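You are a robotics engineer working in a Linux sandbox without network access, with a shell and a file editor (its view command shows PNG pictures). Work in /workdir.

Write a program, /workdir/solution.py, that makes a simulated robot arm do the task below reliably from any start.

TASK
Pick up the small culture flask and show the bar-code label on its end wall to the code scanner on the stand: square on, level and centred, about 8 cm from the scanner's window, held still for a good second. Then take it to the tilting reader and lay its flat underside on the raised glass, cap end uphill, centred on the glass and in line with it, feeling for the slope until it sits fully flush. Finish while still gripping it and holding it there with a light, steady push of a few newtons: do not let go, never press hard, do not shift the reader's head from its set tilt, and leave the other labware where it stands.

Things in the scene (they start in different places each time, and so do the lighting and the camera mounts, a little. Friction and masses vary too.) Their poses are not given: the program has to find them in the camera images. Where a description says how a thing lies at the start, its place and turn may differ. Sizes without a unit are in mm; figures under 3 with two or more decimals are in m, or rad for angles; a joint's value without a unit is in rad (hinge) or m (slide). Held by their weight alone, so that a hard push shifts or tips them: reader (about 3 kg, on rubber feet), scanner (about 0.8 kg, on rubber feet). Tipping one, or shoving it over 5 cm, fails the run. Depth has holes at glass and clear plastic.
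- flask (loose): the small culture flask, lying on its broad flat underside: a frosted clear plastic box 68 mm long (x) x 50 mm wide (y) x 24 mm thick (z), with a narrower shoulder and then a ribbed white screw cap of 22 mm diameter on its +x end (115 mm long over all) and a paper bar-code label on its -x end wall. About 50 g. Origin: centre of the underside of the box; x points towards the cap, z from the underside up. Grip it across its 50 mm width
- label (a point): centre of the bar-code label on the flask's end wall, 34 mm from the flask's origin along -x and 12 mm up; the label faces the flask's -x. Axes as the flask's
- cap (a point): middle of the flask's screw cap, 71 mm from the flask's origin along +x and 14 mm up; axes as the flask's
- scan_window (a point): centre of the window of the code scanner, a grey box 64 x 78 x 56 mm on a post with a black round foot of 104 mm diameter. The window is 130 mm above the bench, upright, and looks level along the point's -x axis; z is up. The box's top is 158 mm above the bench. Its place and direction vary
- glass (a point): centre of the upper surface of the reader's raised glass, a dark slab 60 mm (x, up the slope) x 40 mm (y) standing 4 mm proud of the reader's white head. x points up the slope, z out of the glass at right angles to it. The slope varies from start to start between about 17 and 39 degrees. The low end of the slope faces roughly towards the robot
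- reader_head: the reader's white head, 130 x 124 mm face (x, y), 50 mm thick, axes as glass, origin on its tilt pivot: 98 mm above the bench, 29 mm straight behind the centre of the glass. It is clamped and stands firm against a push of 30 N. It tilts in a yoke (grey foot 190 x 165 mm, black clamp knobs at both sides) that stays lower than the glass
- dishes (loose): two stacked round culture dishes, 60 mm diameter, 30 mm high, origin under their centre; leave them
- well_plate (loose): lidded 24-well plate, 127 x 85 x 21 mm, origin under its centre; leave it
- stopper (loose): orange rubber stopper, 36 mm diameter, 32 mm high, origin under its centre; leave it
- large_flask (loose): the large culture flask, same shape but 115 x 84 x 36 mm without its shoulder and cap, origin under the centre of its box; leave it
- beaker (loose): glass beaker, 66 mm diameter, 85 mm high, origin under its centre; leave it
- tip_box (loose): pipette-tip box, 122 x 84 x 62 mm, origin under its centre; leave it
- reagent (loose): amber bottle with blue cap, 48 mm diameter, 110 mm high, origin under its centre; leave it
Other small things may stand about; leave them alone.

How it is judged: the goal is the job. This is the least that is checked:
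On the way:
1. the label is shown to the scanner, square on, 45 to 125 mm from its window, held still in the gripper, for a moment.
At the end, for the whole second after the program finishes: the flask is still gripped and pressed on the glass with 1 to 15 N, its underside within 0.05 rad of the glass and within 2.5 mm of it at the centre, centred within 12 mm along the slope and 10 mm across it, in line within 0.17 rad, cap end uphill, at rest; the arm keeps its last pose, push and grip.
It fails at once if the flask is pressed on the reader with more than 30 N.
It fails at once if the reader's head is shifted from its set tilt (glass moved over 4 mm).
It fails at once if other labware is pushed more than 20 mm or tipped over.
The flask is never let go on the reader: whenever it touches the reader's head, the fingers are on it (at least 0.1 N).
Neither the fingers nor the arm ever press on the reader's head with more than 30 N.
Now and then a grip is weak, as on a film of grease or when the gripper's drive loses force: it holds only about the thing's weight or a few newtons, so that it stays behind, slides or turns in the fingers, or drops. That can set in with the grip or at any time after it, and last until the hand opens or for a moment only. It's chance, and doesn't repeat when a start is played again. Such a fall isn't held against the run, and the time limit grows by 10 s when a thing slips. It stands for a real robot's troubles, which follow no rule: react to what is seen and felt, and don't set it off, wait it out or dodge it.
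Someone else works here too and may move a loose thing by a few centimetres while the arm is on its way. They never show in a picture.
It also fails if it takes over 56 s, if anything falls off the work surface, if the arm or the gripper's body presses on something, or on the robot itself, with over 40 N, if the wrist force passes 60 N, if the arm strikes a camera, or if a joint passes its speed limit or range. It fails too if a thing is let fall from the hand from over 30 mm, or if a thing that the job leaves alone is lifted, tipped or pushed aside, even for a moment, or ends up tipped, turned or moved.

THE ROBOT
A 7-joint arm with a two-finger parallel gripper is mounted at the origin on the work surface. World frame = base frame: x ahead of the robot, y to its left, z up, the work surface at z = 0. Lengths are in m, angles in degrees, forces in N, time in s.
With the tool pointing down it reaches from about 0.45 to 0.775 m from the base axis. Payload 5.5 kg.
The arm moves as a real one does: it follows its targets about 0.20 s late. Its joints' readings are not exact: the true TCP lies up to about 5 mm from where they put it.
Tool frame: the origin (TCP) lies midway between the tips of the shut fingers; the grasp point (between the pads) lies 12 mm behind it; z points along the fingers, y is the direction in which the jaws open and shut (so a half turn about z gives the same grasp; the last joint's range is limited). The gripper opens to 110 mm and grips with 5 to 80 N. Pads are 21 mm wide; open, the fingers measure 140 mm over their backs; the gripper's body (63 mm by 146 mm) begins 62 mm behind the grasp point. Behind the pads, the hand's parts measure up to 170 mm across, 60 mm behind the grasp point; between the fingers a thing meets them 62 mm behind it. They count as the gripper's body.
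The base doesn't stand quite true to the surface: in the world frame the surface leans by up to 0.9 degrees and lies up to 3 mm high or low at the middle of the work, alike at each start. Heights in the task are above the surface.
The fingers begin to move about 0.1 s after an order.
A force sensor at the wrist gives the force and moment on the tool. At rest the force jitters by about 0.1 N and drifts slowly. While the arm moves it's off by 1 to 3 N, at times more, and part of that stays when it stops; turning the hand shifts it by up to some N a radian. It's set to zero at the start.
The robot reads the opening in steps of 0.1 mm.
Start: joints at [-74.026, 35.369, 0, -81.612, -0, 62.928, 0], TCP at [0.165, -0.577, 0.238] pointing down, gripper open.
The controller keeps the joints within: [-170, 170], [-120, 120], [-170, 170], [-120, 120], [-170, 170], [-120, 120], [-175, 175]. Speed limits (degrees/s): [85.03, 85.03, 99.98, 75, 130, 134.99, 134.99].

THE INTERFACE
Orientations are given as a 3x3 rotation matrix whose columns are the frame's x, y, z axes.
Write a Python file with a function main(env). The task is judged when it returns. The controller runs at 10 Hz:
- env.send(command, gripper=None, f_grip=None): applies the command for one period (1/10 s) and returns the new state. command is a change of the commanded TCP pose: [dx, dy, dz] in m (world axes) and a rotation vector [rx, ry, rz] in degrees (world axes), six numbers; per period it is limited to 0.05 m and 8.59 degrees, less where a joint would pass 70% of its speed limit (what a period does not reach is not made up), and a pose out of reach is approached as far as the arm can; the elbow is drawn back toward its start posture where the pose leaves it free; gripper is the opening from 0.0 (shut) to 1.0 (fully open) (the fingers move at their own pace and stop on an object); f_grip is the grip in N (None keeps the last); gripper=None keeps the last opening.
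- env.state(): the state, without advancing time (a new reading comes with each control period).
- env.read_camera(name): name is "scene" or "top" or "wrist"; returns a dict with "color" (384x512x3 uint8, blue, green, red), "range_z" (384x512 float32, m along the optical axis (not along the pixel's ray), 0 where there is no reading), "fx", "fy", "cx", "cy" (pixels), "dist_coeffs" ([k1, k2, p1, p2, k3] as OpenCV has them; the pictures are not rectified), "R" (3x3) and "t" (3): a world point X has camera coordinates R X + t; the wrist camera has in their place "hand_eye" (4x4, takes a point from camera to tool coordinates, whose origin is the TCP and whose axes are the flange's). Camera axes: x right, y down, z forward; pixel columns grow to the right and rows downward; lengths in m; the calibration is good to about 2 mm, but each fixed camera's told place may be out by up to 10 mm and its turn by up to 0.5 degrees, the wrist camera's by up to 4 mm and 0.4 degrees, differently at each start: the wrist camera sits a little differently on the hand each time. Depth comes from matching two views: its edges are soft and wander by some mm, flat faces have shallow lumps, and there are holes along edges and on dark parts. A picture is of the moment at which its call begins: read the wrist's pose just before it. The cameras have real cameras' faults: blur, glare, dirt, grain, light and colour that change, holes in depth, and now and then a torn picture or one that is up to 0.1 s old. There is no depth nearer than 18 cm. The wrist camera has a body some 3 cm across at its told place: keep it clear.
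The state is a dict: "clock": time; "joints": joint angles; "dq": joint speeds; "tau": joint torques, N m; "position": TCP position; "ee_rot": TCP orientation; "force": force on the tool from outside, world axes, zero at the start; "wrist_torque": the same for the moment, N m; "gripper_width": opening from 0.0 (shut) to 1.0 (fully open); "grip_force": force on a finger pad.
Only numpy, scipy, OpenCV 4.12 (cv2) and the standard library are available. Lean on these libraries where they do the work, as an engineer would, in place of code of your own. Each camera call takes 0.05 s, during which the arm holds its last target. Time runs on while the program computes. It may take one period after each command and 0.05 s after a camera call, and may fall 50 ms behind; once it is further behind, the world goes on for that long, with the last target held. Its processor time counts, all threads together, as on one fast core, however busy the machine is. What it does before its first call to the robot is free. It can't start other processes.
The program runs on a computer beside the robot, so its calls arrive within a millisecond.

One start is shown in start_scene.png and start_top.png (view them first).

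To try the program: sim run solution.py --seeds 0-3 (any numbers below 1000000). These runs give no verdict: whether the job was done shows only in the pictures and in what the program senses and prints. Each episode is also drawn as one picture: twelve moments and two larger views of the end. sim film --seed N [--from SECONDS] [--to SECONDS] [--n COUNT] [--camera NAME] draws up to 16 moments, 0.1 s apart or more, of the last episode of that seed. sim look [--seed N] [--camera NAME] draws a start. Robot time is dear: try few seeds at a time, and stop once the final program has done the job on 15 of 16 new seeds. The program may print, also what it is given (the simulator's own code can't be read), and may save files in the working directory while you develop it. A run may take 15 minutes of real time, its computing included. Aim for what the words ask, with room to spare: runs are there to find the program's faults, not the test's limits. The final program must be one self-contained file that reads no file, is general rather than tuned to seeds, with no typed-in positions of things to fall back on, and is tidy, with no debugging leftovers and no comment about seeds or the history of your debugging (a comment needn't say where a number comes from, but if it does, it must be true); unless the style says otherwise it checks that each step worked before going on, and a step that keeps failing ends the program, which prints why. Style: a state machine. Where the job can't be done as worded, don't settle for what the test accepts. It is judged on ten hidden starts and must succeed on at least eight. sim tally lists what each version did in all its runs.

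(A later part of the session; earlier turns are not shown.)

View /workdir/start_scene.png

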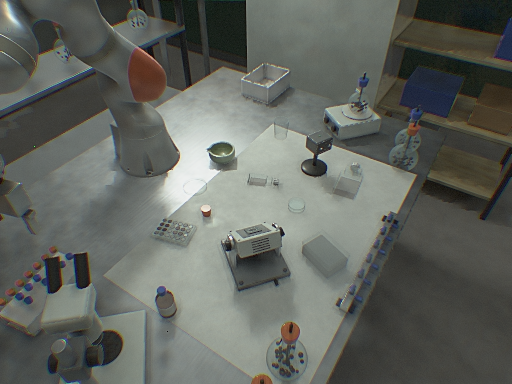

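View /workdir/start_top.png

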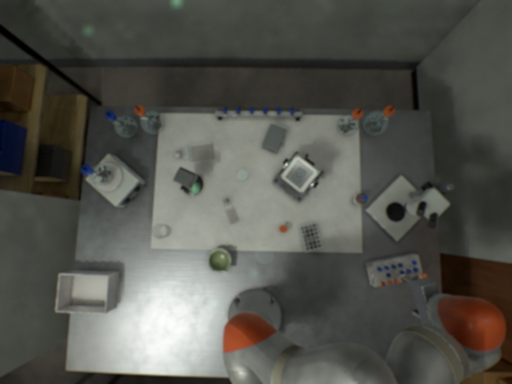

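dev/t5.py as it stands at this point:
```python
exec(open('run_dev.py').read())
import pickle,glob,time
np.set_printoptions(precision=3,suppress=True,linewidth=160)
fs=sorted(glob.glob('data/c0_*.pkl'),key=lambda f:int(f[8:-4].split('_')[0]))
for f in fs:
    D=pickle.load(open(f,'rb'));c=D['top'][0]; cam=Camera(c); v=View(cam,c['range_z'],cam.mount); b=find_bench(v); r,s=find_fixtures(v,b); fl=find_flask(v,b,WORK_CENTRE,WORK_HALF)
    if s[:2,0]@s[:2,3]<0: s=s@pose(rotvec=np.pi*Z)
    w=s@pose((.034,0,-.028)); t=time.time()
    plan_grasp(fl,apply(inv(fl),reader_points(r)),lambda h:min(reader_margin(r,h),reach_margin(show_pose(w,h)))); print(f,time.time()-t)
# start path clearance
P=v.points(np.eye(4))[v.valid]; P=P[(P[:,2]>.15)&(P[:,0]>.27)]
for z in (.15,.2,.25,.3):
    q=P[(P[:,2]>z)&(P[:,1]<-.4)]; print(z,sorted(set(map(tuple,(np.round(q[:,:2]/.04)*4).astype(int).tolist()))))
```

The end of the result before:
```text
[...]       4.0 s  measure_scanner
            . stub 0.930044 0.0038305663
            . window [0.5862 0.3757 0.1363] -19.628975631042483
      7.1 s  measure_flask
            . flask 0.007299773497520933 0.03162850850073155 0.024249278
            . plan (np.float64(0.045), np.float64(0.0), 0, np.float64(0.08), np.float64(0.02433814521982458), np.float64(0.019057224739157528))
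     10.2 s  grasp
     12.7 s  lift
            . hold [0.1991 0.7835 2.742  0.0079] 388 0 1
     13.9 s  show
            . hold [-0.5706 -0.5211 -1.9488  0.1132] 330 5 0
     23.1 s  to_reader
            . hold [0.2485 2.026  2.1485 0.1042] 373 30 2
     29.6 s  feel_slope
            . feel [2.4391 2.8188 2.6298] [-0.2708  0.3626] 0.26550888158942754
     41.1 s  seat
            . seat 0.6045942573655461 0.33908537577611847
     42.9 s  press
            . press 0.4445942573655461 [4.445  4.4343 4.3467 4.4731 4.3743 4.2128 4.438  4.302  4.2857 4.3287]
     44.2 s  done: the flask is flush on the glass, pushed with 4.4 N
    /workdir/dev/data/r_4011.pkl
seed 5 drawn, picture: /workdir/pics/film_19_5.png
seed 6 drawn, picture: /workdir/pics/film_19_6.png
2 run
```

```bash
cd /workdir; sim film --seed 5 --from 8.2 --to 8.93 --n 6; cd dev; python3 - <<'E'
import pickle,numpy as np
np.set_printoptions(precision=3,suppress=True,linewidth=160)
D=pickle.load(open('data/r_1611.pkl','rb'))
for s,c,k in D['log'][-8:]: print(s['clock'],s['position'],s['force'],s['wrist_torque'],s['ee_rot'][:,0])
D=pickle.load(open('data/r_4011.pkl','rb'))
for s,c,k in D['log']:
  if 13.9<s['clock']<42 and round(s['clock']*10)%2==0: print(round(s['clock'],2),s['position']*1e3,np.round(s['dq']),np.round(s['force'],1))
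E
```

View /workdir/pics/film_19_5.png

View /workdir/pics/film_19_6.png

```text
picture: /workdir/pics/part_0_5.png
8.15 [0.617 0.046 0.218] [-0.174 -3.751 -0.437] [-0.125  0.007 -0.019] [-0.775  0.632 -0.003]
8.25 [0.617 0.016 0.215] [ 0.287 -0.723 -0.293] [-0.137  0.034 -0.038] [-0.775  0.632 -0.003]
8.35 [ 0.616 -0.008  0.213] [-0.328 -2.645 -0.219] [-0.176  0.047 -0.027] [-0.775  0.632 -0.003]
8.45 [ 0.615 -0.023  0.211] [-0.462 -2.189  0.739] [-0.15   0.054 -0.04 ] [-0.775  0.632 -0.003]
8.55 [ 0.615 -0.03   0.204] [-0.187 -0.437  2.492] [-0.102  0.045 -0.029] [-0.775  0.632 -0.004]
8.65 [ 0.615 -0.033  0.186] [ 0.236 -0.556  1.927] [-0.065  0.045 -0.024] [-0.775  0.632 -0.004]
8.75 [ 0.615 -0.034  0.16 ] [ 1.171 -1.422  0.903] [-0.05   0.064 -0.047] [-0.775  0.631 -0.004]
8.85 [ 0.615 -0.035  0.132] [-0.669 -0.899 -1.686] [-0.048  0.062 -0.033] [-0.775  0.631 -0.003]
14.05 [ 434.931 -107.108  102.431] [ 0. -2. -1.  0. -0.  2.  0.] [ 0.9 -0.8 -1.5]
14.15 [ 434.861 -107.088  106.596] [ 1. -9. -2.  1. -2. 10.  2.] [ 0.8 -0.2 -1.4]
14.25 [ 435.01  -107.082  118.026] [  2. -18.  -3.   3.  -4.  21.   4.] [ 1.  -1.1 -2.4]
14.35 [ 435.405 -107.073  136.61 ] [  2. -24.  -2.   5.  -6.  29.   5.] [ 0.4 -1.1 -0.7]
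14.45 [ 435.816 -107.079  159.055] [  2. -25.  -2.   7.  -7.  31.   5.] [-0.1  1.5 -0.8]
14.55 [ 435.925 -107.106  180.475] [  2. -20.  -2.   7.  -5.  26.   4.] [ 1.6 -0.6  1.6]
14.65 [ 435.76  -107.141  195.913] [  1. -12.  -1.   5.  -3.  16.   2.] [ 1.3 -1.2  1.6]
14.75 [ 435.645 -107.033  204.029] [ 1. -5. -0.  3. -2.  8.  1.] [ 0.5 -0.9  0.7]
14.85 [ 436.046 -106.622  207.559] [-0. -1.  1.  2. -1.  4.  0.] [ 0.3 -0.8  0.1]
14.95 [ 437.12  -105.994  209.017] [-1.  0.  3.  2. -1.  2. -0.] [ 0.3 -0.9 -0.3]
15.05 [ 438.936 -104.932  209.604] [-1.  2.  4.  3. -1.  1. -1.] [ 0.3 -1.  -0.3]
15.15 [ 441.407 -103.516  209.841] [-1.  2.  4.  4. -1.  1. -1.] [ 1.1  0.1 -0.3]
15.25 [ 444.537 -101.672  209.933] [ 0.  3.  3.  5. -1.  2. -2.] [ 0.8 -0.2 -0.6]
15.35 [448.26  -99.492 209.974] [ 1.  4.  3.  6. -1.  2. -2.] [ 0.4 -0.8  0. ]
15.45 [452.565 -96.907 209.99 ] [ 1.  4.  4.  6. -1.  2. -3.] [-0.1 -0.5 -0.9]
15.55 [457.415 -93.872 210.003] [ 1.  5.  4.  7. -2.  2. -3.] [ 0.3 -0.4 -1. ]
15.65 [462.777 -90.433 210.002] [ 1.  5.  5.  8. -2.  3. -3.] [ 0.5  0.2 -0.1]
15.75 [468.607 -86.56  210.001] [ 2.  6.  5.  9. -2.  3. -4.] [ 0.7 -0.9 -0.4]
15.85 [474.896 -82.272 210.018] [ 2.  6.  5. 10. -2.  3. -4.] [ 0.7 -1.2 -0.8]
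15.95 [481.561 -77.5   210.006] [ 2.  6.  5. 10. -2.  4. -4.] [-0.5 -0.5 -0.2]
16.05 [488.608 -72.291 210.013] [ 3.  7.  6. 11. -2.  4. -4.] [-0.4 -0.2  0.4]
16.15 [495.986 -66.601 210.015] [ 3.  7.  6. 12. -3.  4. -5.] [-0.7 -0.5  0.1]
16.25 [503.644 -60.462 210.015] [ 4.  8.  6. 12. -3.  5. -5.] [ 0.3 -1.  -0.3]
16.35 [511.541 -53.804 210.014] [ 4.  8.  6. 13. -3.  5. -5.] [-0.2 -0.1 -0.5]
16.45 [519.67  -46.694 210.025] [ 4.  8.  6. 14. -3.  5. -5.] [ 0.4  0.1 -0.1]
16.55 [527.944 -39.067 210.02 ] [ 5.  9.  5. 14. -3.  6. -6.] [ 0.8 -0.2  0.4]
16.65 [536.356 -30.985 210.028] [ 5.  9.  5. 15. -3.  6. -6.] [ 1.3 -1.8  0.2]
16.75 [544.857 -22.409 210.027] [ 6.  9.  5. 15. -3.  6. -6.] [ 0.5 -0.6 -1.1]
16.85 [553.398 -13.353 210.034] [ 6. 10.  5. 16. -3.  7. -6.] [0.4 1.3 0.8]
16.95 [561.956  -3.831 210.031] [ 7. 10.  5. 16. -3.  7. -6.] [-0.5 -0.7  1. ]
17.05 [570.461   6.138 209.996] [ 7. 10.  5. 17. -3.  7. -7.] [-1.5 -1.4 -0.6]
17.15 [578.914  16.523 210.021] [ 7. 10.  5. 17. -3.  8. -7.] [-0.5  0.2 -0.8]
17.25 [587.26   27.334 210.024] [ 8. 10.  4. 18. -3.  8. -7.] [-1.2  0.4 -0.1]
17.35 [595.448  38.557 210.039] [ 8. 11.  4. 18. -3.  8. -7.] [-1.9  0.9 -1.2]
17.45 [603.473  50.124 210.042] [ 8. 11.  4. 19. -3.  8. -7.] [-1.5  0.3 -1.7]
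17.55 [611.29   62.019 210.043] [ 9. 11.  4. 19. -3.  8. -8.] [ 0.1  0.3 -1.4]
17.65 [618.867  74.227 210.042] [ 9. 11.  3. 19. -3.  9. -8.] [-2.   0.3 -1.3]
17.75 [626.171  86.687 210.029] [ 9. 11.  3. 20. -3.  9. -8.] [-0.1  0.2 -0.2]
17.85 [633.198  99.393 210.057] [ 9. 11.  3. 20. -3.  9. -8.] [-1.4  0.4 -0.2]
17.95 [639.914 112.257 210.064] [ 9. 11.  3. 20. -2.  9. -8.] [-1.9 -0.6 -0.6]
18.05 [646.288 125.257 210.039] [ 9. 12.  2. 21. -2. 10. -8.] [-1.3  0.7 -0.1]
18.15 [652.341 138.342 210.044] [10. 12.  2. 21. -2. 10. -8.] [-0.9 -1.1 -1.1]
18.25 [658.031 151.435 210.037] [10. 12.  2. 21. -2. 10. -8.] [-2.4 -1.1 -1.5]
18.35 [663.366 164.539 210.045] [10. 12.  2. 21. -2. 10. -8.] [-2.9 -0.4 -0.2]
18.45 [668.31  177.562 210.039] [10. 12.  1. 21. -2. 10. -8.] [-1.6  0.8 -0.1]
18.55 [672.901 190.458 210.036] [10. 12.  1. 22. -1. 10. -8.] [-1.8  0.7 -1.2]
18.65 [677.135 203.163 210.044] [10. 12.  1. 22. -1. 10. -8.] [-1.5 -0.2 -0.3]
18.75 [680.987 215.602 210.018] [ 9. 12.  1. 22. -1. 10. -8.] [-2.   0.6 -0.2]
18.85 [684.502 227.741 210.031] [ 9. 11.  0. 22. -1. 10. -8.] [-3.2  0.6  0.1]
18.95 [687.667 239.502 210.026] [ 9. 11.  0. 21. -1. 10. -8.] [-3.   0.6 -0.3]
19.05 [690.494 250.837 210.021] [ 8. 11. -0. 21. -0. 10. -7.] [-3.2  2.1 -0.5]
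19.15 [693.018 261.655 210.019] [ 8. 11. -0. 21. -0. 10. -7.] [-4.3 -0.8 -0.7]
19.25 [695.207 271.995 210.008] [ 8. 11. -1. 20.  0. 10. -7.] [-3.9  0.1 -1.6]
19.35 [697.127 281.699 210.016] [ 7. 10. -1. 20.  0. 10. -6.] [-2.7 -0.1 -0.5]
19.45 [698.801 290.689 210.008] [ 7. 10. -1. 19.  1.  9. -6.] [-2.7 -0.6  0.3]
19.55 [700.208 298.966 209.993] [ 6.  9. -1. 18.  1.  9. -5.] [-2.7 -0.5 -0.1]
19.65 [701.393 306.471 209.975] [ 6.  9. -1. 17.  1.  8. -5.] [-2.8  0.7  0.2]
19.75 [702.376 313.125 209.986] [ 5.  8. -1. 15.  1.  7. -4.] [-2.9  0.1 -0.2]
19.85 [703.157 318.881 209.96 ] [ 4.  7. -2. 14.  1.  7. -4.] [-2.5  0.5 -1.1]
19.95 [703.77  323.693 209.953] [ 4.  6. -2. 11.  1.  5. -3.] [-2.8  0.7 -0.6]
20.05 [704.236 327.481 209.945] [ 3.  4. -2.  9.  2.  4. -3.] [-2.9  0.9  0.1]
20.15 [704.549 330.222 209.942] [ 2.  3. -2.  6.  2.  3. -2.] [-3.1  0.6  0.2]
20.25 [704.828 331.949 209.316] [ 1.  2. -2.  1.  2. -2. -1.] [-3.3  0.1  1.4]
20.35 [705.024 332.84  203.225] [  1.   4.  -2.  -7.   2. -12.  -0.] [-3.9  0.3  1.7]
20.45 [705.314 333.326 187.589] [  0.   8.  -2. -12.   1. -20.  -0.] [-2.5  1.2  2.4]
20.55 [705.336 333.47  166.008] [  0.  10.  -2. -12.   1. -21.  -0.] [-3.5 -0.1  0.3]
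20.65 [705.08  333.393 147.658] [  0.   7.  -2.  -7.   1. -14.  -0.] [-3.7  0.3 -3.1]
20.75 [704.921 333.315 137.588] [ 1.  3. -2. -3.  2. -7. -0.] [-3.7 -0.4 -1. ]
20.85 [704.862 333.295 133.188] [ 0.  1. -2. -1.  1. -3. -0.] [-3.8 -0.3 -0.4]
20.95 [704.878 333.309 131.427] [ 0.  1. -2. -0.  1. -1. -0.] [-3.2  0.1 -0.5]
21.05 [704.872 333.306 130.694] [ 0.  0. -1. -0.  1. -0. -0.] [-3.5 -0.6 -0.5]
21.15 [704.889 333.303 130.421] [ 0.  0. -1. -0.  1. -0. -1.] [-3.4 -0.4 -0.5]
21.25 [704.891 333.3   130.306] [ 0.  0. -1. -0.  1. -0. -0.] [-3.4 -0.2 -0.4]
21.35 [704.885 333.305 130.262] [ 0. -0. -1.  0.  1.  0. -0.] [-3.4 -0.3 -0.3]
21.45 [704.892 333.306 130.25 ] [ 0. -0. -1. -0.  1. -0. -0.] [-3.4 -0.3 -0.3]
21.55 [704.883 333.299 130.226] [ 0.  0. -1.  0.  1. -0. -0.] [-3.3 -0.3 -0.3]
21.65 [704.89  333.301 130.239] [ 0. -0. -1.  0.  1. -0. -0.] [-3.4 -0.4 -0.4]
21.75 [704.893 333.308 130.244] [ 0.  0. -1.  0.  1. -0. -0.] [-3.4 -0.4 -0.2]
21.85 [704.885 333.306 130.226] [ 0. -0. -1.  0.  1.  0. -0.] [-3.3 -0.3 -0.3]
21.95 [704.898 333.287 130.236] [ 0. -0. -1. -0.  1. -0. -0.] [-3.2 -0.3 -0.4]
22.05 [704.889 333.299 130.238] [ 0.  0. -1.  0.  1.  0. -0.] [-3.3 -0.3 -0.3]
22.15 [704.885 333.302 130.222] [ 0.  0. -1.  0.  1.  0. -0.] [-3.4 -0.5 -0.3]
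22.25 [704.888 333.296 130.223] [ 0. -0. -1.  0.  1.  0. -0.] [-3.3 -0.3 -0.3]
22.35 [704.887 333.31  130.23 ] [ 0.  0. -1. -0.  1.  0. -0.] [-3.3 -0.3 -0.2]
22.45 [704.886 333.299 130.224] [ 0. -0. -1. -0.  1.  0. -0.] [-3.4 -0.4 -0.3]
22.55 [704.886 333.305 130.23 ] [ 0. -0. -1.  0.  1.  0. -0.] [-3.3 -0.3 -0.5]
22.65 [704.886 333.3   130.234] [ 0.  0. -1. -0.  1.  0. -0.] [-3.3 -0.3 -0.4]
22.75 [704.886 333.295 130.226] [ 0. -0. -1.  0.  1.  0. -0.] [-3.3 -0.4 -0.4]
22.85 [704.883 333.302 130.22 ] [ 0.  0. -1.  0.  1.  0. -0.] [-3.4 -0.4 -0.4]
22.95 [704.889 333.297 130.222] [ 0. -0. -1.  0.  1. -0. -0.] [-3.4 -0.3 -0.3]
23.05 [704.888 333.317 130.236] [ 0.  0. -1. -0.  1. -0. -0.] [-3.4 -0.3 -0.2]
23.2 [704.812 333.285 130.847] [ 0. -1. -0.  1.  0.  3. -0.] [-3.5 -0.7 -1.8]
23.4 [704.927 333.32  152.548] [ 0. -9. -0. 11.  1. 20. -0.] [-4.3 -0.  -1.8]
23.6 [705.429 333.518 192.503] [ 0. -6. -0. 10.  0. 15. -0.] [-2.6 -0.4  3.3]
23.8 [705.129 332.25  206.974] [-0. -3. -1. -2.  0.  1. -0.] [-3.5  0.4  0.6]
24.0 [705.148 328.205 209.521] [-1. -5. -1. -9. -0. -5. -1.] [-2.8  0.5 -0.8]
24.2 [705.4   320.819 209.995] [ -2.  -7.  -2. -13.  -1.  -9.  -1.] [-3.5 -0.1 -0.3]
24.4 [705.674 310.226 210.177] [ -2.  -9.  -2. -17.  -1. -11.  -1.] [-3.   0.   0.1]
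24.6 [705.77  296.742 210.33 ] [ -3. -10.  -2. -19.  -2. -13.  -1.] [-3.   0.6 -0. ]
24.8 [705.544 280.644 210.497] [ -3. -11.  -3. -21.  -2. -14.  -1.] [-4.4 -0.6 -0.6]
25.0 [704.839 262.273 210.677] [ -3. -11.  -3. -22.  -3. -16.  -1.] [-2.5 -0.8 -0.8]
25.2 [703.476 242.002 210.874] [ -3. -12.  -4. -22.  -3. -16.  -1.] [-2.6  1.2 -0.4]
25.4 [701.351 220.104 211.085] [ -4. -12.  -4. -23.  -3. -17.  -1.] [-2.9 -0.3 -1. ]
25.6 [698.332 197.005 211.32 ] [ -3. -12.  -4. -23.  -4. -18.  -1.] [-3.2 -1.4 -1.2]
25.8 [694.333 172.997 211.558] [ -3. -11.  -5. -23.  -4. -18.  -0.] [-1.7  0.6 -0.5]
26.0 [689.314 148.46  211.814] [ -3. -11.  -5. -22.  -5. -18.   1.] [-2.6 -0.8 -0.5]
26.2 [683.264 123.698 212.105] [ -2. -11.  -6. -22.  -5. -19.   1.] [-2.1  0.2 -0.4]
26.4 [676.186  99.039 212.366] [ -2. -10.  -6. -21.  -6. -19.   2.] [-2.7  0.6 -2.7]
26.6 [668.161  74.769 212.652] [ -1. -10.  -7. -21.  -7. -19.   3.] [-2.3 -0.6 -0.8]
26.8 [659.279  51.148 212.932] [ -0.  -9.  -8. -20.  -7. -18.   4.] [-2.1 -0.2 -0.6]
27.0 [649.679  28.501 213.211] [  0.  -8.  -9. -19.  -8. -18.   5.] [-1.9 -0.  -2.2]
27.2 [639.524   6.892 213.473] [  2.  -8. -10. -18.  -9. -18.   6.] [-2.5 -1.3 -1.8]
27.4 [628.985 -13.361 213.725] [  3.  -7. -11. -17.  -9. -17.   7.] [-2.2 -0.3 -2.1]
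27.6 [618.312 -32.134 214.002] [  4.  -6. -12. -16. -10. -16.   8.] [-1.  -0.2 -1.9]
27.8 [607.668 -49.317 214.218] [  6.  -5. -14. -15. -10. -15.   8.] [-1.4 -0.3 -1.3]
28.0 [597.332 -64.785 214.423] [  8.  -3. -15. -13.  -9. -15.   9.] [-1.2 -1.8 -1.4]
28.2 [587.491 -78.503 214.581] [  9.  -2. -16. -12.  -8. -14.   8.] [-1.1 -0.4 -1.5]
28.4 [578.456 -90.38  214.765] [  9.  -1. -16. -10.  -7. -12.   8.] [-1.3 -0.7 -1.2]
28.6 [ 570.387 -100.407  214.889] [  9.  -0. -15.  -9.  -5. -11.   6.] [-1.5 -1.3 -2. ]
28.8 [ 563.545 -108.526  215.017] [  8.   1. -13.  -7.  -4.  -9.   5.] [-1.1 -0.5 -1.9]
29.0 [ 558.161 -114.692  215.13 ] [  7.   1. -10.  -5.  -1.  -7.   2.] [-2.2 -0.5 -2.1]
29.2 [ 554.424 -118.865  215.226] [ 4.  1. -6. -3. -1. -4.  1.] [-1.4 -0.5 -2.3]
29.4 [ 552.535 -120.99   215.299] [ 1.  0. -2. -1. -0. -2.  1.] [-1.6 -0.5 -1.9]
29.6 [ 552.048 -121.537  215.307] [ 0.  0. -0. -0. -0. -0.  0.] [-1.  -0.6 -1.9]
29.75 [ 552.059 -121.741  215.202] [-1.  1.  1.  0.  0. -1. -0.] [-1.2 -0.5 -1.5]
29.85 [ 552.831 -122.174  214.086] [-7.  3.  6.  2.  1. -2. -2.] [-1.9 -0.4 -1.4]
29.95 [ 555.059 -123.623  210.905] [-15.   5.  13.   5.   1.  -4.  -4.] [-1.7  0.2 -1.6]
30.05 [ 558.899 -126.209  205.25 ] [-23.   8.  19.   7.   2.  -6.  -5.] [-1.5  0.1 -1.5]
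30.15 [ 564.127 -129.792  197.631] [-27.  11.  22.   9.   2.  -6.  -6.] [-2.1 -0.6 -2. ]
30.25 [ 570.154 -134.033  188.642] [-29.  12.  23.  11.   3.  -6.  -8.] [-1.8 -0.1 -1. ]
30.35 [ 576.367 -138.538  179.212] [-28.  12.  22.  11.   3.  -6.  -9.] [-1.6 -1.1 -1.3]
30.45 [ 582.15  -142.824  170.319] [-24.  11.  19.  10.   1.  -4.  -7.] [-2.1 -0.9 -1.9]
30.55 [ 586.848 -146.423  163.01 ] [-17.   8.  14.   8.   0.  -3.  -4.] [-1.4 -1.7 -1.7]
30.65 [ 589.918 -148.807  158.12 ] [-10.   5.   8.   4.   2.  -2.  -4.] [-1.3 -0.8 -2.7]
30.75 [ 591.485 -150.023  155.605] [-4.  2.  3.  2.  3. -1. -4.] [-1.2 -0.7 -2.3]
30.85 [ 592.179 -150.509  154.52 ] [-2.  1.  1.  1.  2. -0. -2.] [-1.1 -0.4 -1.9]
30.95 [ 592.473 -150.733  154.095] [-1.  0.  1.  0.  1. -0. -1.] [-1.5 -0.6 -1.6]
31.05 [ 592.602 -150.785  153.918] [-0.  0.  0.  0.  0. -0. -0.] [-1.5 -0.3 -1.4]
31.15 [ 592.645 -150.816  153.838] [-0.  0.  0.  0.  0. -0. -0.] [-1.5 -0.6 -1.5]
31.25 [ 592.673 -150.825  153.824] [-0. -0.  0.  0.  0. -0. -0.] [-1.7 -0.2 -1.4]
31.35 [ 592.693 -150.824  153.815] [-0.  0. -0.  0. -0.  0. -0.] [-1.7 -0.3 -1.5]
31.45 [ 592.67  -150.831  153.796] [-0.  0.  0.  0.  0.  0. -0.] [-1.7 -0.2 -1.3]
31.55 [ 592.67  -150.845  153.792] [-0. -0.  0. -0. -0. -0.  0.] [-1.7 -0.3 -1.6]
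31.65 [ 592.699 -150.841  153.79 ] [-0.  0. -0.  0.  0. -0.  0.] [-1.7 -0.4 -1.4]
31.75 [ 592.791 -150.889  153.65 ] [-0.  0.  0.  0.  0. -0. -0.] [-2.  -0.4 -1.4]
31.85 [ 592.931 -151.012  153.413] [-0.  0.  0.  0.  0. -0.  0.] [-1.7 -0.4 -1.6]
31.95 [ 593.118 -151.149  153.14 ] [-0.  1.  0.  0.  0. -0. -0.] [-2.1 -0.4 -1.7]
32.05 [ 593.313 -151.285  152.84 ] [-0.  1.  0.  0.  0. -0. -0.] [-1.8 -0.2 -1.4]
32.15 [ 593.517 -151.428  152.54 ] [-0.  1.  0.  0.  2. -0. -2.] [-1.7 -0.3 -1.5]
32.25 [ 593.725 -151.559  152.226] [-0.  1. -0.  0.  3. -0. -3.] [-1.8 -0.6 -1.5]
32.35 [ 593.925 -151.709  151.909] [-0.  1.  0.  0.  2. -0. -2.] [-1.8 -0.5 -1.1]
32.45 [ 594.129 -151.853  151.603] [-0.  1.  0.  0.  1. -0. -1.] [-1.7 -0.3 -1.2]
32.55 [ 594.338 -151.99   151.297] [-0.  0.  0.  0.  0. -0. -0.] [-1.8 -0.5 -1.3]
32.65 [ 594.538 -152.148  150.985] [-0.  1.  0.  0.  0. -0. -0.] [-1.6  0.  -1.6]
32.75 [ 594.735 -152.295  150.666] [-0.  1.  0.  0.  0. -0.  0.] [-1.7 -0.4 -1.5]
32.85 [ 594.942 -152.445  150.358] [-0.  1.  0.  0.  0. -0.  0.] [-1.6  0.1 -1.4]
32.95 [ 595.149 -152.586  150.063] [-0.  0.  0.  0.  0. -0.  0.] [-1.4 -0.  -1.6]
33.05 [ 595.293 -152.687  149.817] [-0.  0.  0.  0.  0. -0.  0.] [-1.6 -0.2 -1.6]
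33.15 [ 595.41  -152.772  149.637] [-0.  0.  0.  0.  0. -0.  0.] [-1.5 -0.4 -1.7]
33.25 [ 595.519 -152.845  149.497] [ 0.  0. -0.  0.  2. -0. -2.] [-1.8 -0.3 -1.6]
33.35 [ 595.61  -152.891  149.346] [ 0.  0. -0.  0.  3. -0. -3.] [-1.5 -0.4 -1.7]
33.45 [ 595.702 -152.976  149.221] [-0.  0. -0.  0.  2. -0. -2.] [-1.6 -0.5 -1.4]
33.55 [ 595.788 -153.046  149.093] [-0.  0.  0.  0.  1. -0. -1.] [-1.5 -0.4 -1.6]
33.65 [ 595.876 -153.099  148.96 ] [-0.  0.  0.  0.  0. -0. -0.] [-1.6 -0.4 -1.4]
33.75 [ 595.965 -153.162  148.827] [-0.  0.  0.  0.  0. -0. -0.] [-1.4 -0.3 -1.5]
33.85 [ 596.055 -153.205  148.686] [-0.  0.  0.  0.  0. -0. -0.] [-1.5 -0.5 -1.3]
33.95 [ 596.131 -153.278  148.548] [-0.  0.  0.  0. -0. -0.  0.] [-1.5 -0.5 -1.2]
34.05 [ 596.225 -153.343  148.431] [-0.  0.  0.  0. -0. -0. -0.] [-1.5 -0.4 -1.2]
34.15 [ 596.312 -153.403  148.291] [-0.  0.  0.  0.  0. -0. -0.] [-1.4 -0.5 -1.3]
34.25 [ 596.408 -153.471  148.169] [-0.  0.  0.  0.  0. -0.  0.] [-1.2 -0.7 -1.7]
34.35 [ 596.485 -153.521  148.023] [-0.  0.  0.  0.  0. -0. -0.] [-1.3 -0.4 -1.4]
34.45 [ 596.566 -153.596  147.888] [-0.  0.  0.  0. -0. -0. -0.] [-1.2 -0.2 -1.4]
34.55 [ 596.662 -153.648  147.76 ] [-0.  0.  0.  0. -0. -0.  0.] [-1.2 -0.3 -1.5]
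34.65 [ 596.748 -153.711  147.631] [-0.  0.  0.  0. -0. -0. -0.] [-1.3 -0.2 -1.4]
34.75 [ 596.824 -153.773  147.489] [-0.  0.  0.  0. -0. -0.  0.] [-1.3 -0.3 -1.5]
34.85 [ 596.929 -153.833  147.375] [-0.  0.  0.  0. -0. -0. -0.] [-1.5 -0.4 -1.5]
34.95 [ 597.004 -153.896  147.233] [-0.  0.  0.  0.  0. -0. -0.] [-1.6 -0.4 -1.7]
35.05 [ 597.102 -153.949  147.105] [-0.  0.  0.  0. -0. -0.  0.] [-1.6 -0.5 -1.4]
35.15 [ 597.188 -153.994  146.966] [-0.  0.  0.  0.  0. -0. -0.] [-1.7 -0.2 -1.2]
35.25 [ 597.267 -154.066  146.85 ] [-0.  0.  0.  0. -0. -0. -0.] [-3.3  0.8  0.7]
35.35 [ 597.231 -153.979  146.91 ] [ 0. -1. -0. -1. -0.  0.  0.] [-1.8  0.1 -1.2]
35.45 [ 596.512 -153.557  147.984] [ 2. -2. -2. -2.  0.  0.  0.] [-1.  -0.2 -1.7]
35.55 [ 595.921 -153.117  148.944] [ 4. -0. -4. -2.  1. -2.  1.] [-1.3 -0.5 -2. ]
35.65 [ 595.572 -152.899  149.397] [ 8.  2. -9. -3.  1. -6.  2.] [-1.3 -0.7 -1.9]
35.75 [ 595.307 -152.754  149.529] [ 12.   3. -13.  -4.   3.  -9.   3.] [-1.3 -0.6 -1.6]
35.85 [ 595.132 -152.628  149.567] [ 15.   5. -16.  -5.   4. -11.   4.] [-1.5 -0.7 -1.9]
35.95 [ 594.921 -152.511  149.531] [ 17.   6. -18.  -5.   5. -13.   4.] [-1.5 -0.6 -2. ]
36.05 [ 594.738 -152.378  149.529] [ 17.   7. -18.  -5.   6. -13.   3.] [-1.8 -0.3 -1.8]
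36.15 [ 594.572 -152.254  149.59 ] [ 15.   7. -17.  -5.   6. -12.   3.] [-1.7 -0.5 -1.8]
36.25 [ 594.459 -152.135  149.71 ] [ 13.   6. -14.  -4.   6. -11.   2.] [-1.3 -0.7 -1.7]
36.35 [ 594.352 -152.08   149.85 ] [  9.   4. -10.  -3.   5.  -8.   1.] [-1.3 -0.8 -2.3]
36.45 [ 594.356 -152.026  150.043] [ 5.  3. -5. -2.  3. -4.  1.] [-1.6 -0.6 -2. ]
36.55 [ 594.317 -152.022  150.138] [ 2.  1. -3. -1.  1. -2.  0.] [-1.3 -0.8 -2. ]
36.65 [ 594.33  -152.019  150.209] [ 1.  1. -1. -0.  1. -1.  0.] [-1.  -0.7 -2. ]
36.75 [ 594.333 -152.039  150.232] [ 0.  0. -0. -0.  0. -0.  0.] [-1.  -0.8 -2. ]
36.85 [ 594.368 -152.067  150.185] [ 0.  0. -0. -0.  0. -0.  0.] [-1.2 -0.9 -1.9]
36.95 [ 594.43  -152.145  150.098] [-0.  0. -0.  0. -0. -0.  0.] [-1.1 -0.5 -2. ]
37.05 [ 594.517 -152.189  149.989] [-0.  0.  0.  0.  0. -0.  0.] [-1.2 -0.9 -1.8]
37.15 [ 594.606 -152.229  149.858] [-1. -0.  1.  0.  3.  0. -3.] [-1.2 -1.  -1.9]
37.25 [ 594.68  -152.295  149.726] [-1. -0.  1.  0.  4.  0. -5.] [-1.1 -0.9 -2.1]
37.35 [ 594.773 -152.351  149.599] [-1. -0.  1.  0.  2.  0. -3.] [-1.1 -0.8 -2.1]
37.45 [ 594.851 -152.429  149.468] [-0.  0.  0.  0.  1. -0. -1.] [-1.1 -0.8 -2.1]
37.55 [ 594.948 -152.466  149.331] [-0.  0.  0.  0.  1. -0. -1.] [-1.3 -0.9 -2. ]
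37.65 [ 595.039 -152.547  149.209] [-0.  0.  0.  0.  0. -0. -0.] [-1.3 -0.8 -1.9]
37.75 [ 595.118 -152.62   149.075] [-0.  0.  0.  0.  0. -0. -0.] [-1.2 -0.9 -2.1]
37.85 [ 595.207 -152.675  148.941] [-0.  0.  0.  0.  0. -0.  0.] [-1.1 -0.8 -2. ]
37.95 [ 595.289 -152.726  148.805] [-0.  0.  0.  0.  0. -0.  0.] [-1.4 -0.8 -2. ]
38.05 [ 595.384 -152.782  148.67 ] [-0.  0.  0.  0.  0. -0.  0.] [-1.2 -0.9 -1.9]
38.15 [ 595.468 -152.857  148.541] [-0.  0.  0.  0. -0. -0.  0.] [-1.2 -0.8 -2. ]
38.25 [ 595.552 -152.914  148.408] [-0.  0.  0.  0.  0. -0.  0.] [-1.2 -0.7 -2.1]
38.35 [ 595.642 -152.977  148.278] [-0.  0.  0.  0. -0. -0.  0.] [-1.3 -1.  -2.1]
38.45 [ 595.723 -153.044  148.149] [-1.  0.  1.  0.  2.  0. -3.] [-1.2 -0.8 -2. ]
38.55 [ 595.819 -153.098  148.017] [-1. -0.  1.  0.  4.  0. -5.] [-1.5 -0.6 -1.9]
38.65 [ 595.913 -153.155  147.889] [-1.  0.  1.  0.  2. -0. -3.] [-1.4 -0.5 -1.3]
38.75 [ 596.004 -153.218  147.767] [-0.  0.  0.  0.  1. -0. -1.] [-1.9 -0.4 -0.1]
38.85 [ 596.042 -153.191  147.772] [ 0. -0. -0. -0.  0.  0. -1.] [-1.8  0.1 -0.2]
38.95 [ 595.618 -152.977  148.29 ] [ 2. -1. -1. -0.  1.  1. -0.] [-1.3 -0.7 -2. ]
39.05 [ 595.283 -152.791  148.774] [ 5.  2. -4.  1.  3.  5.  1.] [-1.8 -0.4 -1.7]
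39.15 [ 595.143 -152.685  148.971] [10.  4. -8.  3.  5.  8.  2.] [-1.6 -0.6 -1.4]
39.25 [ 595.115 -152.585  148.988] [12.  6. -9.  4.  6. 10.  3.] [-1.4 -0.2 -1.7]
39.35 [ 595.184 -152.406  148.991] [10.  5. -8.  4.  5.  9.  3.] [-0.9 -0.6 -2. ]
39.45 [ 595.255 -152.246  149.044] [ 6.  3. -5.  2.  3.  6.  2.] [-1.4 -0.3 -1.8]
39.55 [ 595.285 -152.166  149.108] [ 3.  2. -2.  1.  2.  3.  1.] [-1.3 -0.9 -1.9]
39.65 [ 595.285 -152.163  149.156] [ 1.  1. -1.  0.  1.  1.  0.] [-1.6 -1.  -1.9]
39.75 [ 595.289 -152.173  149.174] [ 0.  0. -0.  0.  0.  0.  0.] [-1.7 -0.9 -2.1]
39.85 [ 595.334 -152.207  149.138] [ 0.  0. -0.  0.  0.  0.  0.] [-1.6 -1.  -1.9]
39.95 [ 595.39  -152.268  149.038] [-0.  0.  0.  0.  0.  0.  0.] [-1.5 -1.  -2. ]
40.05 [ 595.466 -152.323  148.914] [-0.  0.  0.  0.  0. -0. -0.] [-1.4 -1.  -1.9]
40.15 [ 595.562 -152.357  148.802] [-0.  0.  0.  0.  0. -0.  0.] [-1.5 -1.  -1.8]
40.25 [ 595.635 -152.431  148.661] [-0.  0.  0.  0. -0. -0.  0.] [-1.5 -0.9 -1.8]
40.35 [ 595.718 -152.486  148.531] [-0.  0.  0.  0.  0. -0.  0.] [-1.6 -1.  -1.9]
40.45 [ 595.814 -152.537  148.401] [-0.  0.  0.  0.  0. -0.  0.] [-1.6 -0.7 -2. ]
40.55 [ 595.895 -152.61   148.262] [-0.  0.  0.  0.  0. -0.  0.] [-1.4 -0.8 -1.9]
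40.65 [ 595.985 -152.677  148.143] [-0.  0.  0.  0.  0. -0.  0.] [-1.4 -0.7 -1.9]
40.75 [ 596.072 -152.727  148.007] [-0.  0.  0.  0. -0. -0.  0.] [-1.7 -0.7 -2. ]
40.85 [ 596.147 -152.796  147.864] [-0.  0.  0.  0. -0. -0. -0.] [-1.4 -0.5 -2.1]
40.95 [ 596.24  -152.861  147.737] [-0.  0.  0.  0.  0. -0.  0.] [-1.6 -0.8 -1.7]
41.05 [ 596.337 -152.929  147.631] [-0.  0.  0.  0. -0. -0.  0.] [-1.9 -0.3 -0.6]
41.15 [ 596.385 -152.898  147.602] [ 0. -0. -0. -0.  0.  0.  0.] [-2.3 -0.4 -0.6]
41.25 [ 596.038 -152.78   147.95 ] [-2. -2.  2. -0. -1.  1. -1.] [-1.4 -0.8 -2.1]
41.35 [ 595.922 -152.579  148.014] [-10.  -6.  10.   2.  -5.   4.  -3.] [-1.4 -0.3 -2. ]
41.45 [ 596.063 -152.791  147.433] [-19.  -9.  19.   3.  -8.   7.  -5.] [-1.5 -0.6 -1.6]
41.55 [ 596.433 -153.243  146.666] [-21.  -9.  21.   4.  -8.   7.  -6.] [-1.1 -0.9 -1.9]
41.65 [ 596.888 -153.691  146.296] [-15.  -6.  14.   3.  -5.   5.  -4.] [-1.1 -1.5 -1.7]
41.75 [ 597.218 -153.924  146.286] [-7. -3.  7.  1. -2.  3. -2.] [-1.  -0.8 -1.5]
41.85 [ 597.366 -153.987  146.286] [-3. -1.  3.  1. -1.  1. -1.] [-1.  -0.5 -1.8]
41.95 [ 597.447 -154.03   146.323] [-1. -0.  1.  0. -0.  0. -0.] [-1.4 -0.6 -2. ]
```

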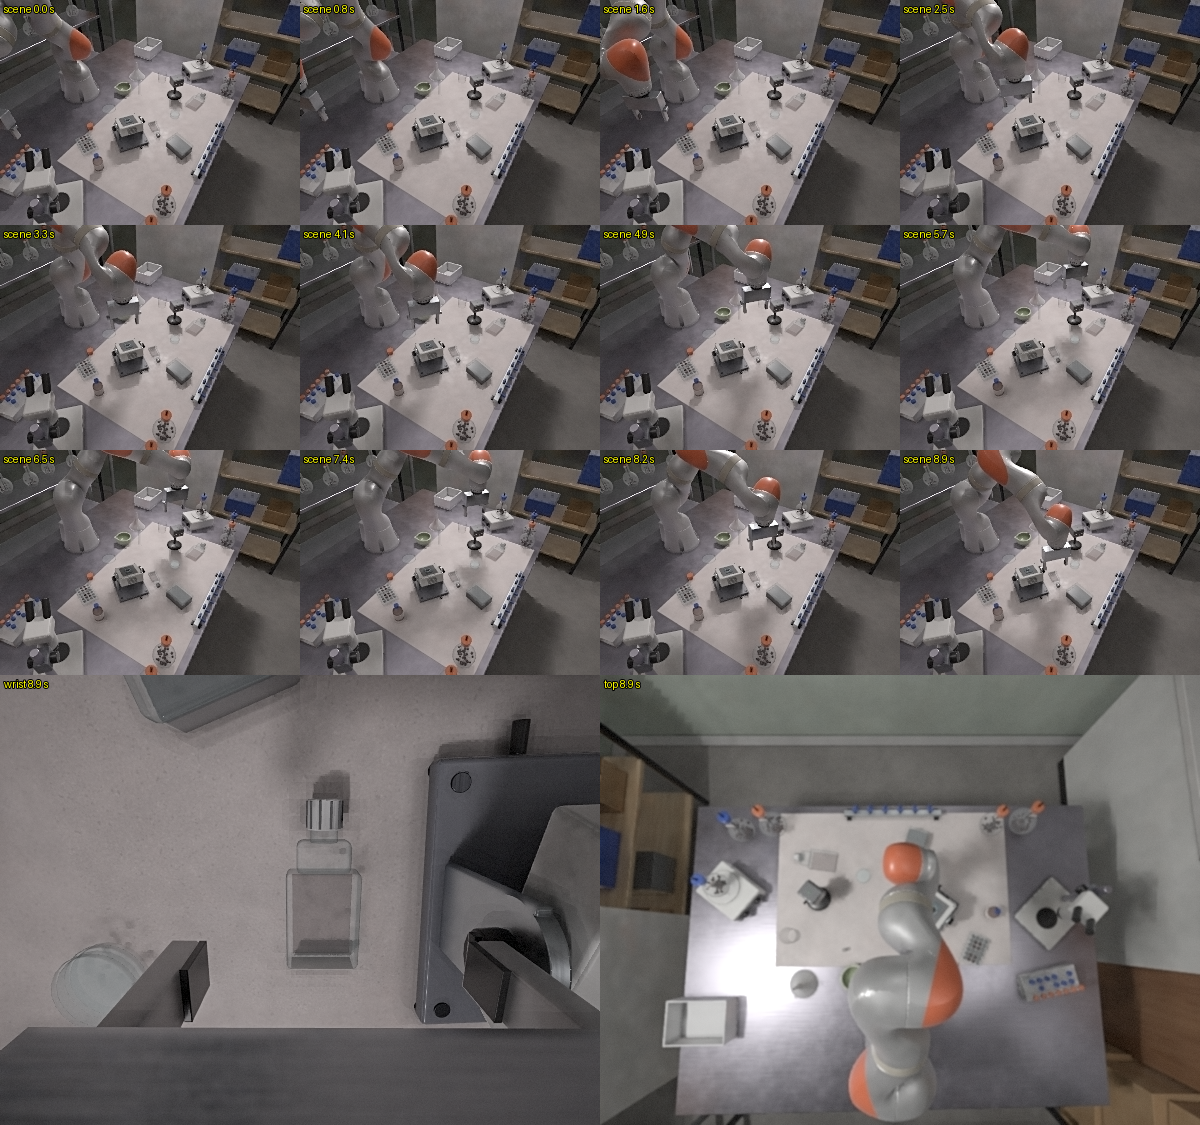

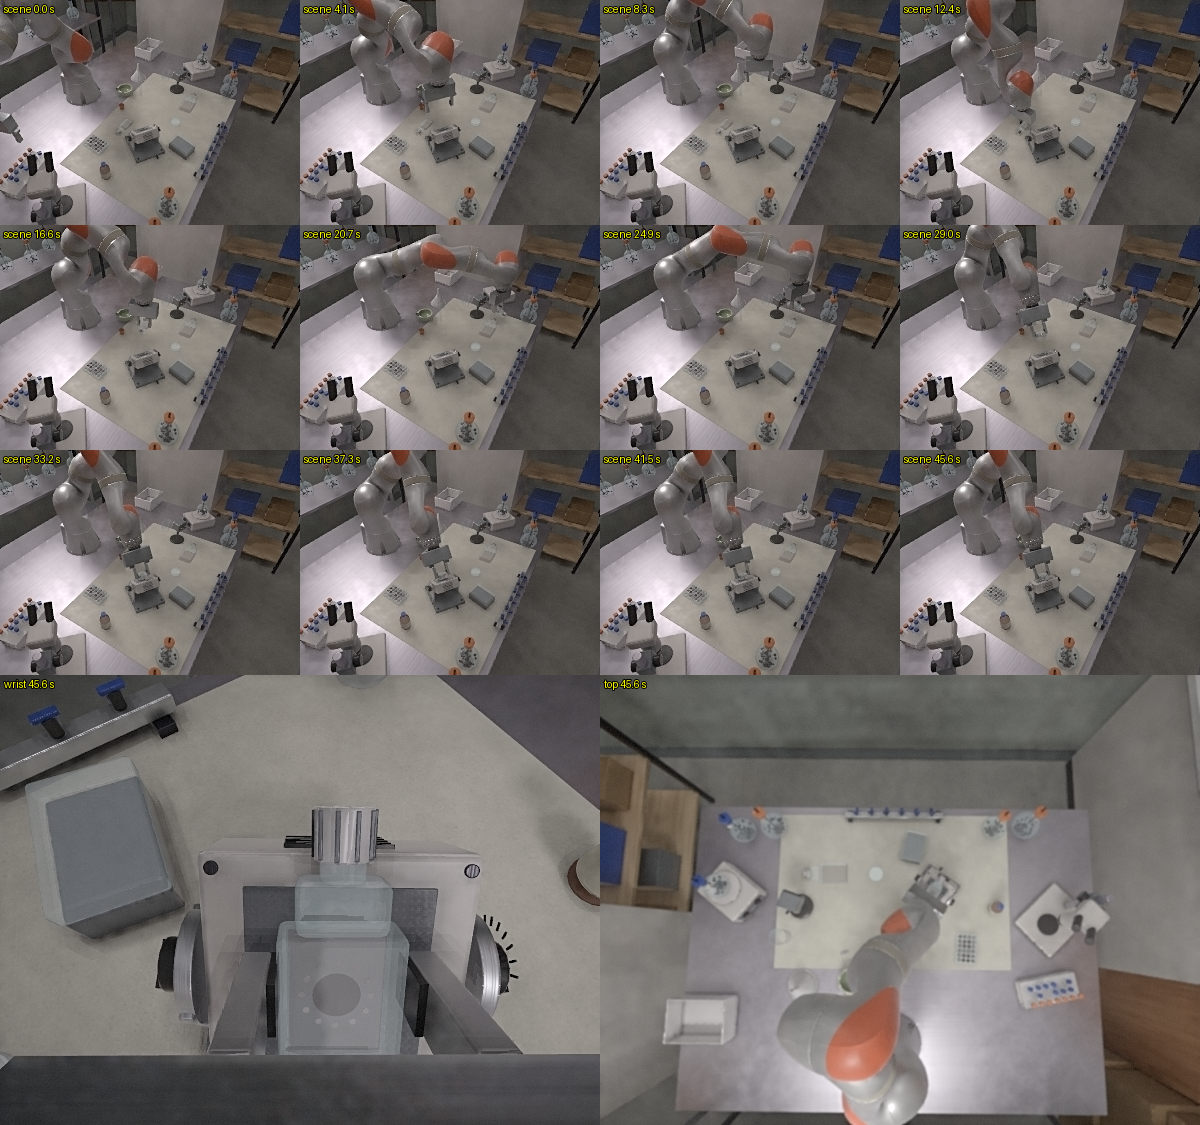

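```bash
cd /workdir/dev; cat > t6.py <<'E'
exec(open('run_dev.py').read())
import pickle
np.set_printoptions(precision=2,suppress=True,linewidth=160)
def tool(st):
    T=pose(st['position']); T[:3,:3]=st['ee_rot']; return T
def rbox(x,y,z,r):
    c=np.array(list(itertools.product(x,y,z))); inn=np.sign(c.mean(0)-c)
    dirs=[d/np.linalg.norm(d) for d in np.array(list(itertools.product((0,1.),repeat=3)))[1:]]
    return np.vstack([c+inn*r*(1-d) for d in dirs])
def parts(m):
    m=m*1e-3
    return [rbox((-.034,m[0]),(-m[1],m[1]),(0,.024),m[2]),rbox((.025,m[3]),(-m[4],m[4]),(m[5],m[6]),m[7]),cylinder((.05,.064),m[8],.014),cylinder((m[9],m[10]),m[11],.014)]
m0=np.array([34,25,3.5,54,18,2,23,4,8.5,61,81,11.7])
items=[]
for f,beta in (('data/r_4011.pkl',lambda t:0),('data/r_245.pkl',lambda t:0 if t<48 else np.radians(14))):
    D=pickle.load(open(f,'rb'))
    for n,st,c in D['shots']:
        if n!='wrist' or st['clock']<9: continue
        cam=Camera(c); T=tool(st); v=View(cam,c['range_z'],T@cam.mount)
        if st['gripper_width']<.5: G=T@inv(grasp_pose(beta(st['clock']))); k=4; p,_=fit_outline(v,lambda p:G@pose(p),parts(m0),3,12); G=G@pose((p[0],p[1],0))
        else: G=find_flask(v,find_bench(v),st['position'],.13); k=3
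        a,d=(np.argwhere(np.diff(v.holes,axis=ax))[:,::-1] for ax in (1,0)); e=np.vstack([a+(.5,0),d+(0,.5)])
        e=e[abs(outline_distance(v,G,parts(m0)[:k],e))<4]; items.append((v,G,k,e,f,st['clock']))
def res(x):
    P=parts(x[:12]); r=[(x[:12]-m0)*1.]
    for i,(v,G,k,e,*_) in enumerate(items):
        q=x[12+4*i:16+4*i]; r+=[outline_distance(v,G@pose(q[:3]*1e-3,q[3]*.01*Z),P[:k],e),q[2:3]*2]
    return np.concatenate(r)
x0=np.r_[m0,np.zeros(4*len(items))]
r=optimize.least_squares(res,x0,jac=lambda x:optimize.approx_fprime(x,res,.05),loss='cauchy',f_scale=.7,max_nfev=25)
print(r.x[:12]); print(r.x[12:].reshape(-1,4)); P=parts(r.x[:12])
for v,G,k,e,f,t in items:
    if k==4:
        o=[]
        for PP in (P,P[:3]):
            p,n=fit_outline(v,lambda p:G@pose((.012,0,.018))@pose((p[0],p[3],p[1]),p[2]*Y)@pose((-.012,0,-.018)),PP,4,14); o+=[p*(1e3,1e3,57.3,1e3),n]
        print(f,round(t,1),*o)
E
python3 t6.py
```

```text
[33.3  24.85  2.62 54.19 17.89  3.01 22.05  3.86  8.63 62.18 80.43 12.05]
[[-0.17  0.22 -0.9  -0.2 ]
 [ 0.2   0.09 -0.15 -0.01]
 [ 0.14 -0.05 -0.19  0.04]
 [ 0.17  0.12  0.02 -0.12]
 [ 0.1   0.19  0.04 -0.21]
 [ 0.23  0.13  0.52 -0.22]
 [ 0.11  0.17  0.04  0.05]
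 [ 0.22 -0.05  0.8   0.22]
 [ 0.1   0.18 -0.15 -0.04]
 [ 0.22 -0.02  0.46  0.3 ]
 [ 0.19 -0.03  0.38  0.24]
 [ 0.43  0.2   0.57 -0.05]
 [ 0.17  0.01  0.5   0.04]
 [ 0.22 -0.02  0.53  0.18]]
data/r_4011.pkl 13.9 [ 0.26  0.22 -0.05  0.13] 486 [ 0.44  1.1  -0.73  0.44] 309
data/r_4011.pkl 23.1 [ 0.1   0.12 -0.82 -0.01] 339 [ 0.19 -0.97  2.98  0.04] 194
data/r_4011.pkl 29.6 [ 0.23  0.44 -0.53  0.18] 499 [0.16 0.02 0.13 0.1 ] 308
data/r_245.pkl 13.9 [ 0.24  0.7  -0.2   0.06] 485 [ 0.37  1.51 -0.73  0.32] 302
data/r_245.pkl 21.8 [ 0.29  1.36 -0.08  0.13] 490 [ 0.81  3.32  0.92 -0.07] 251
data/r_245.pkl 29.8 [0.29 0.82 0.4  0.11] 451 [ 0.37  1.11 -0.62  0.05] 301
data/r_245.pkl 37.4 [0.4  1.25 0.65 0.13] 470 [ 0.44  1.41 -0.06  0.27] 297
data/r_245.pkl 52.6 [0.29 0.96 0.77 0.02] 518 [0.53 1.19 0.35 0.13] 323
data/r_245.pkl 55.0 [0.3  0.9  0.41 0.08] 505 [ 1.55  2.88 -0.42  0.64] 233
```

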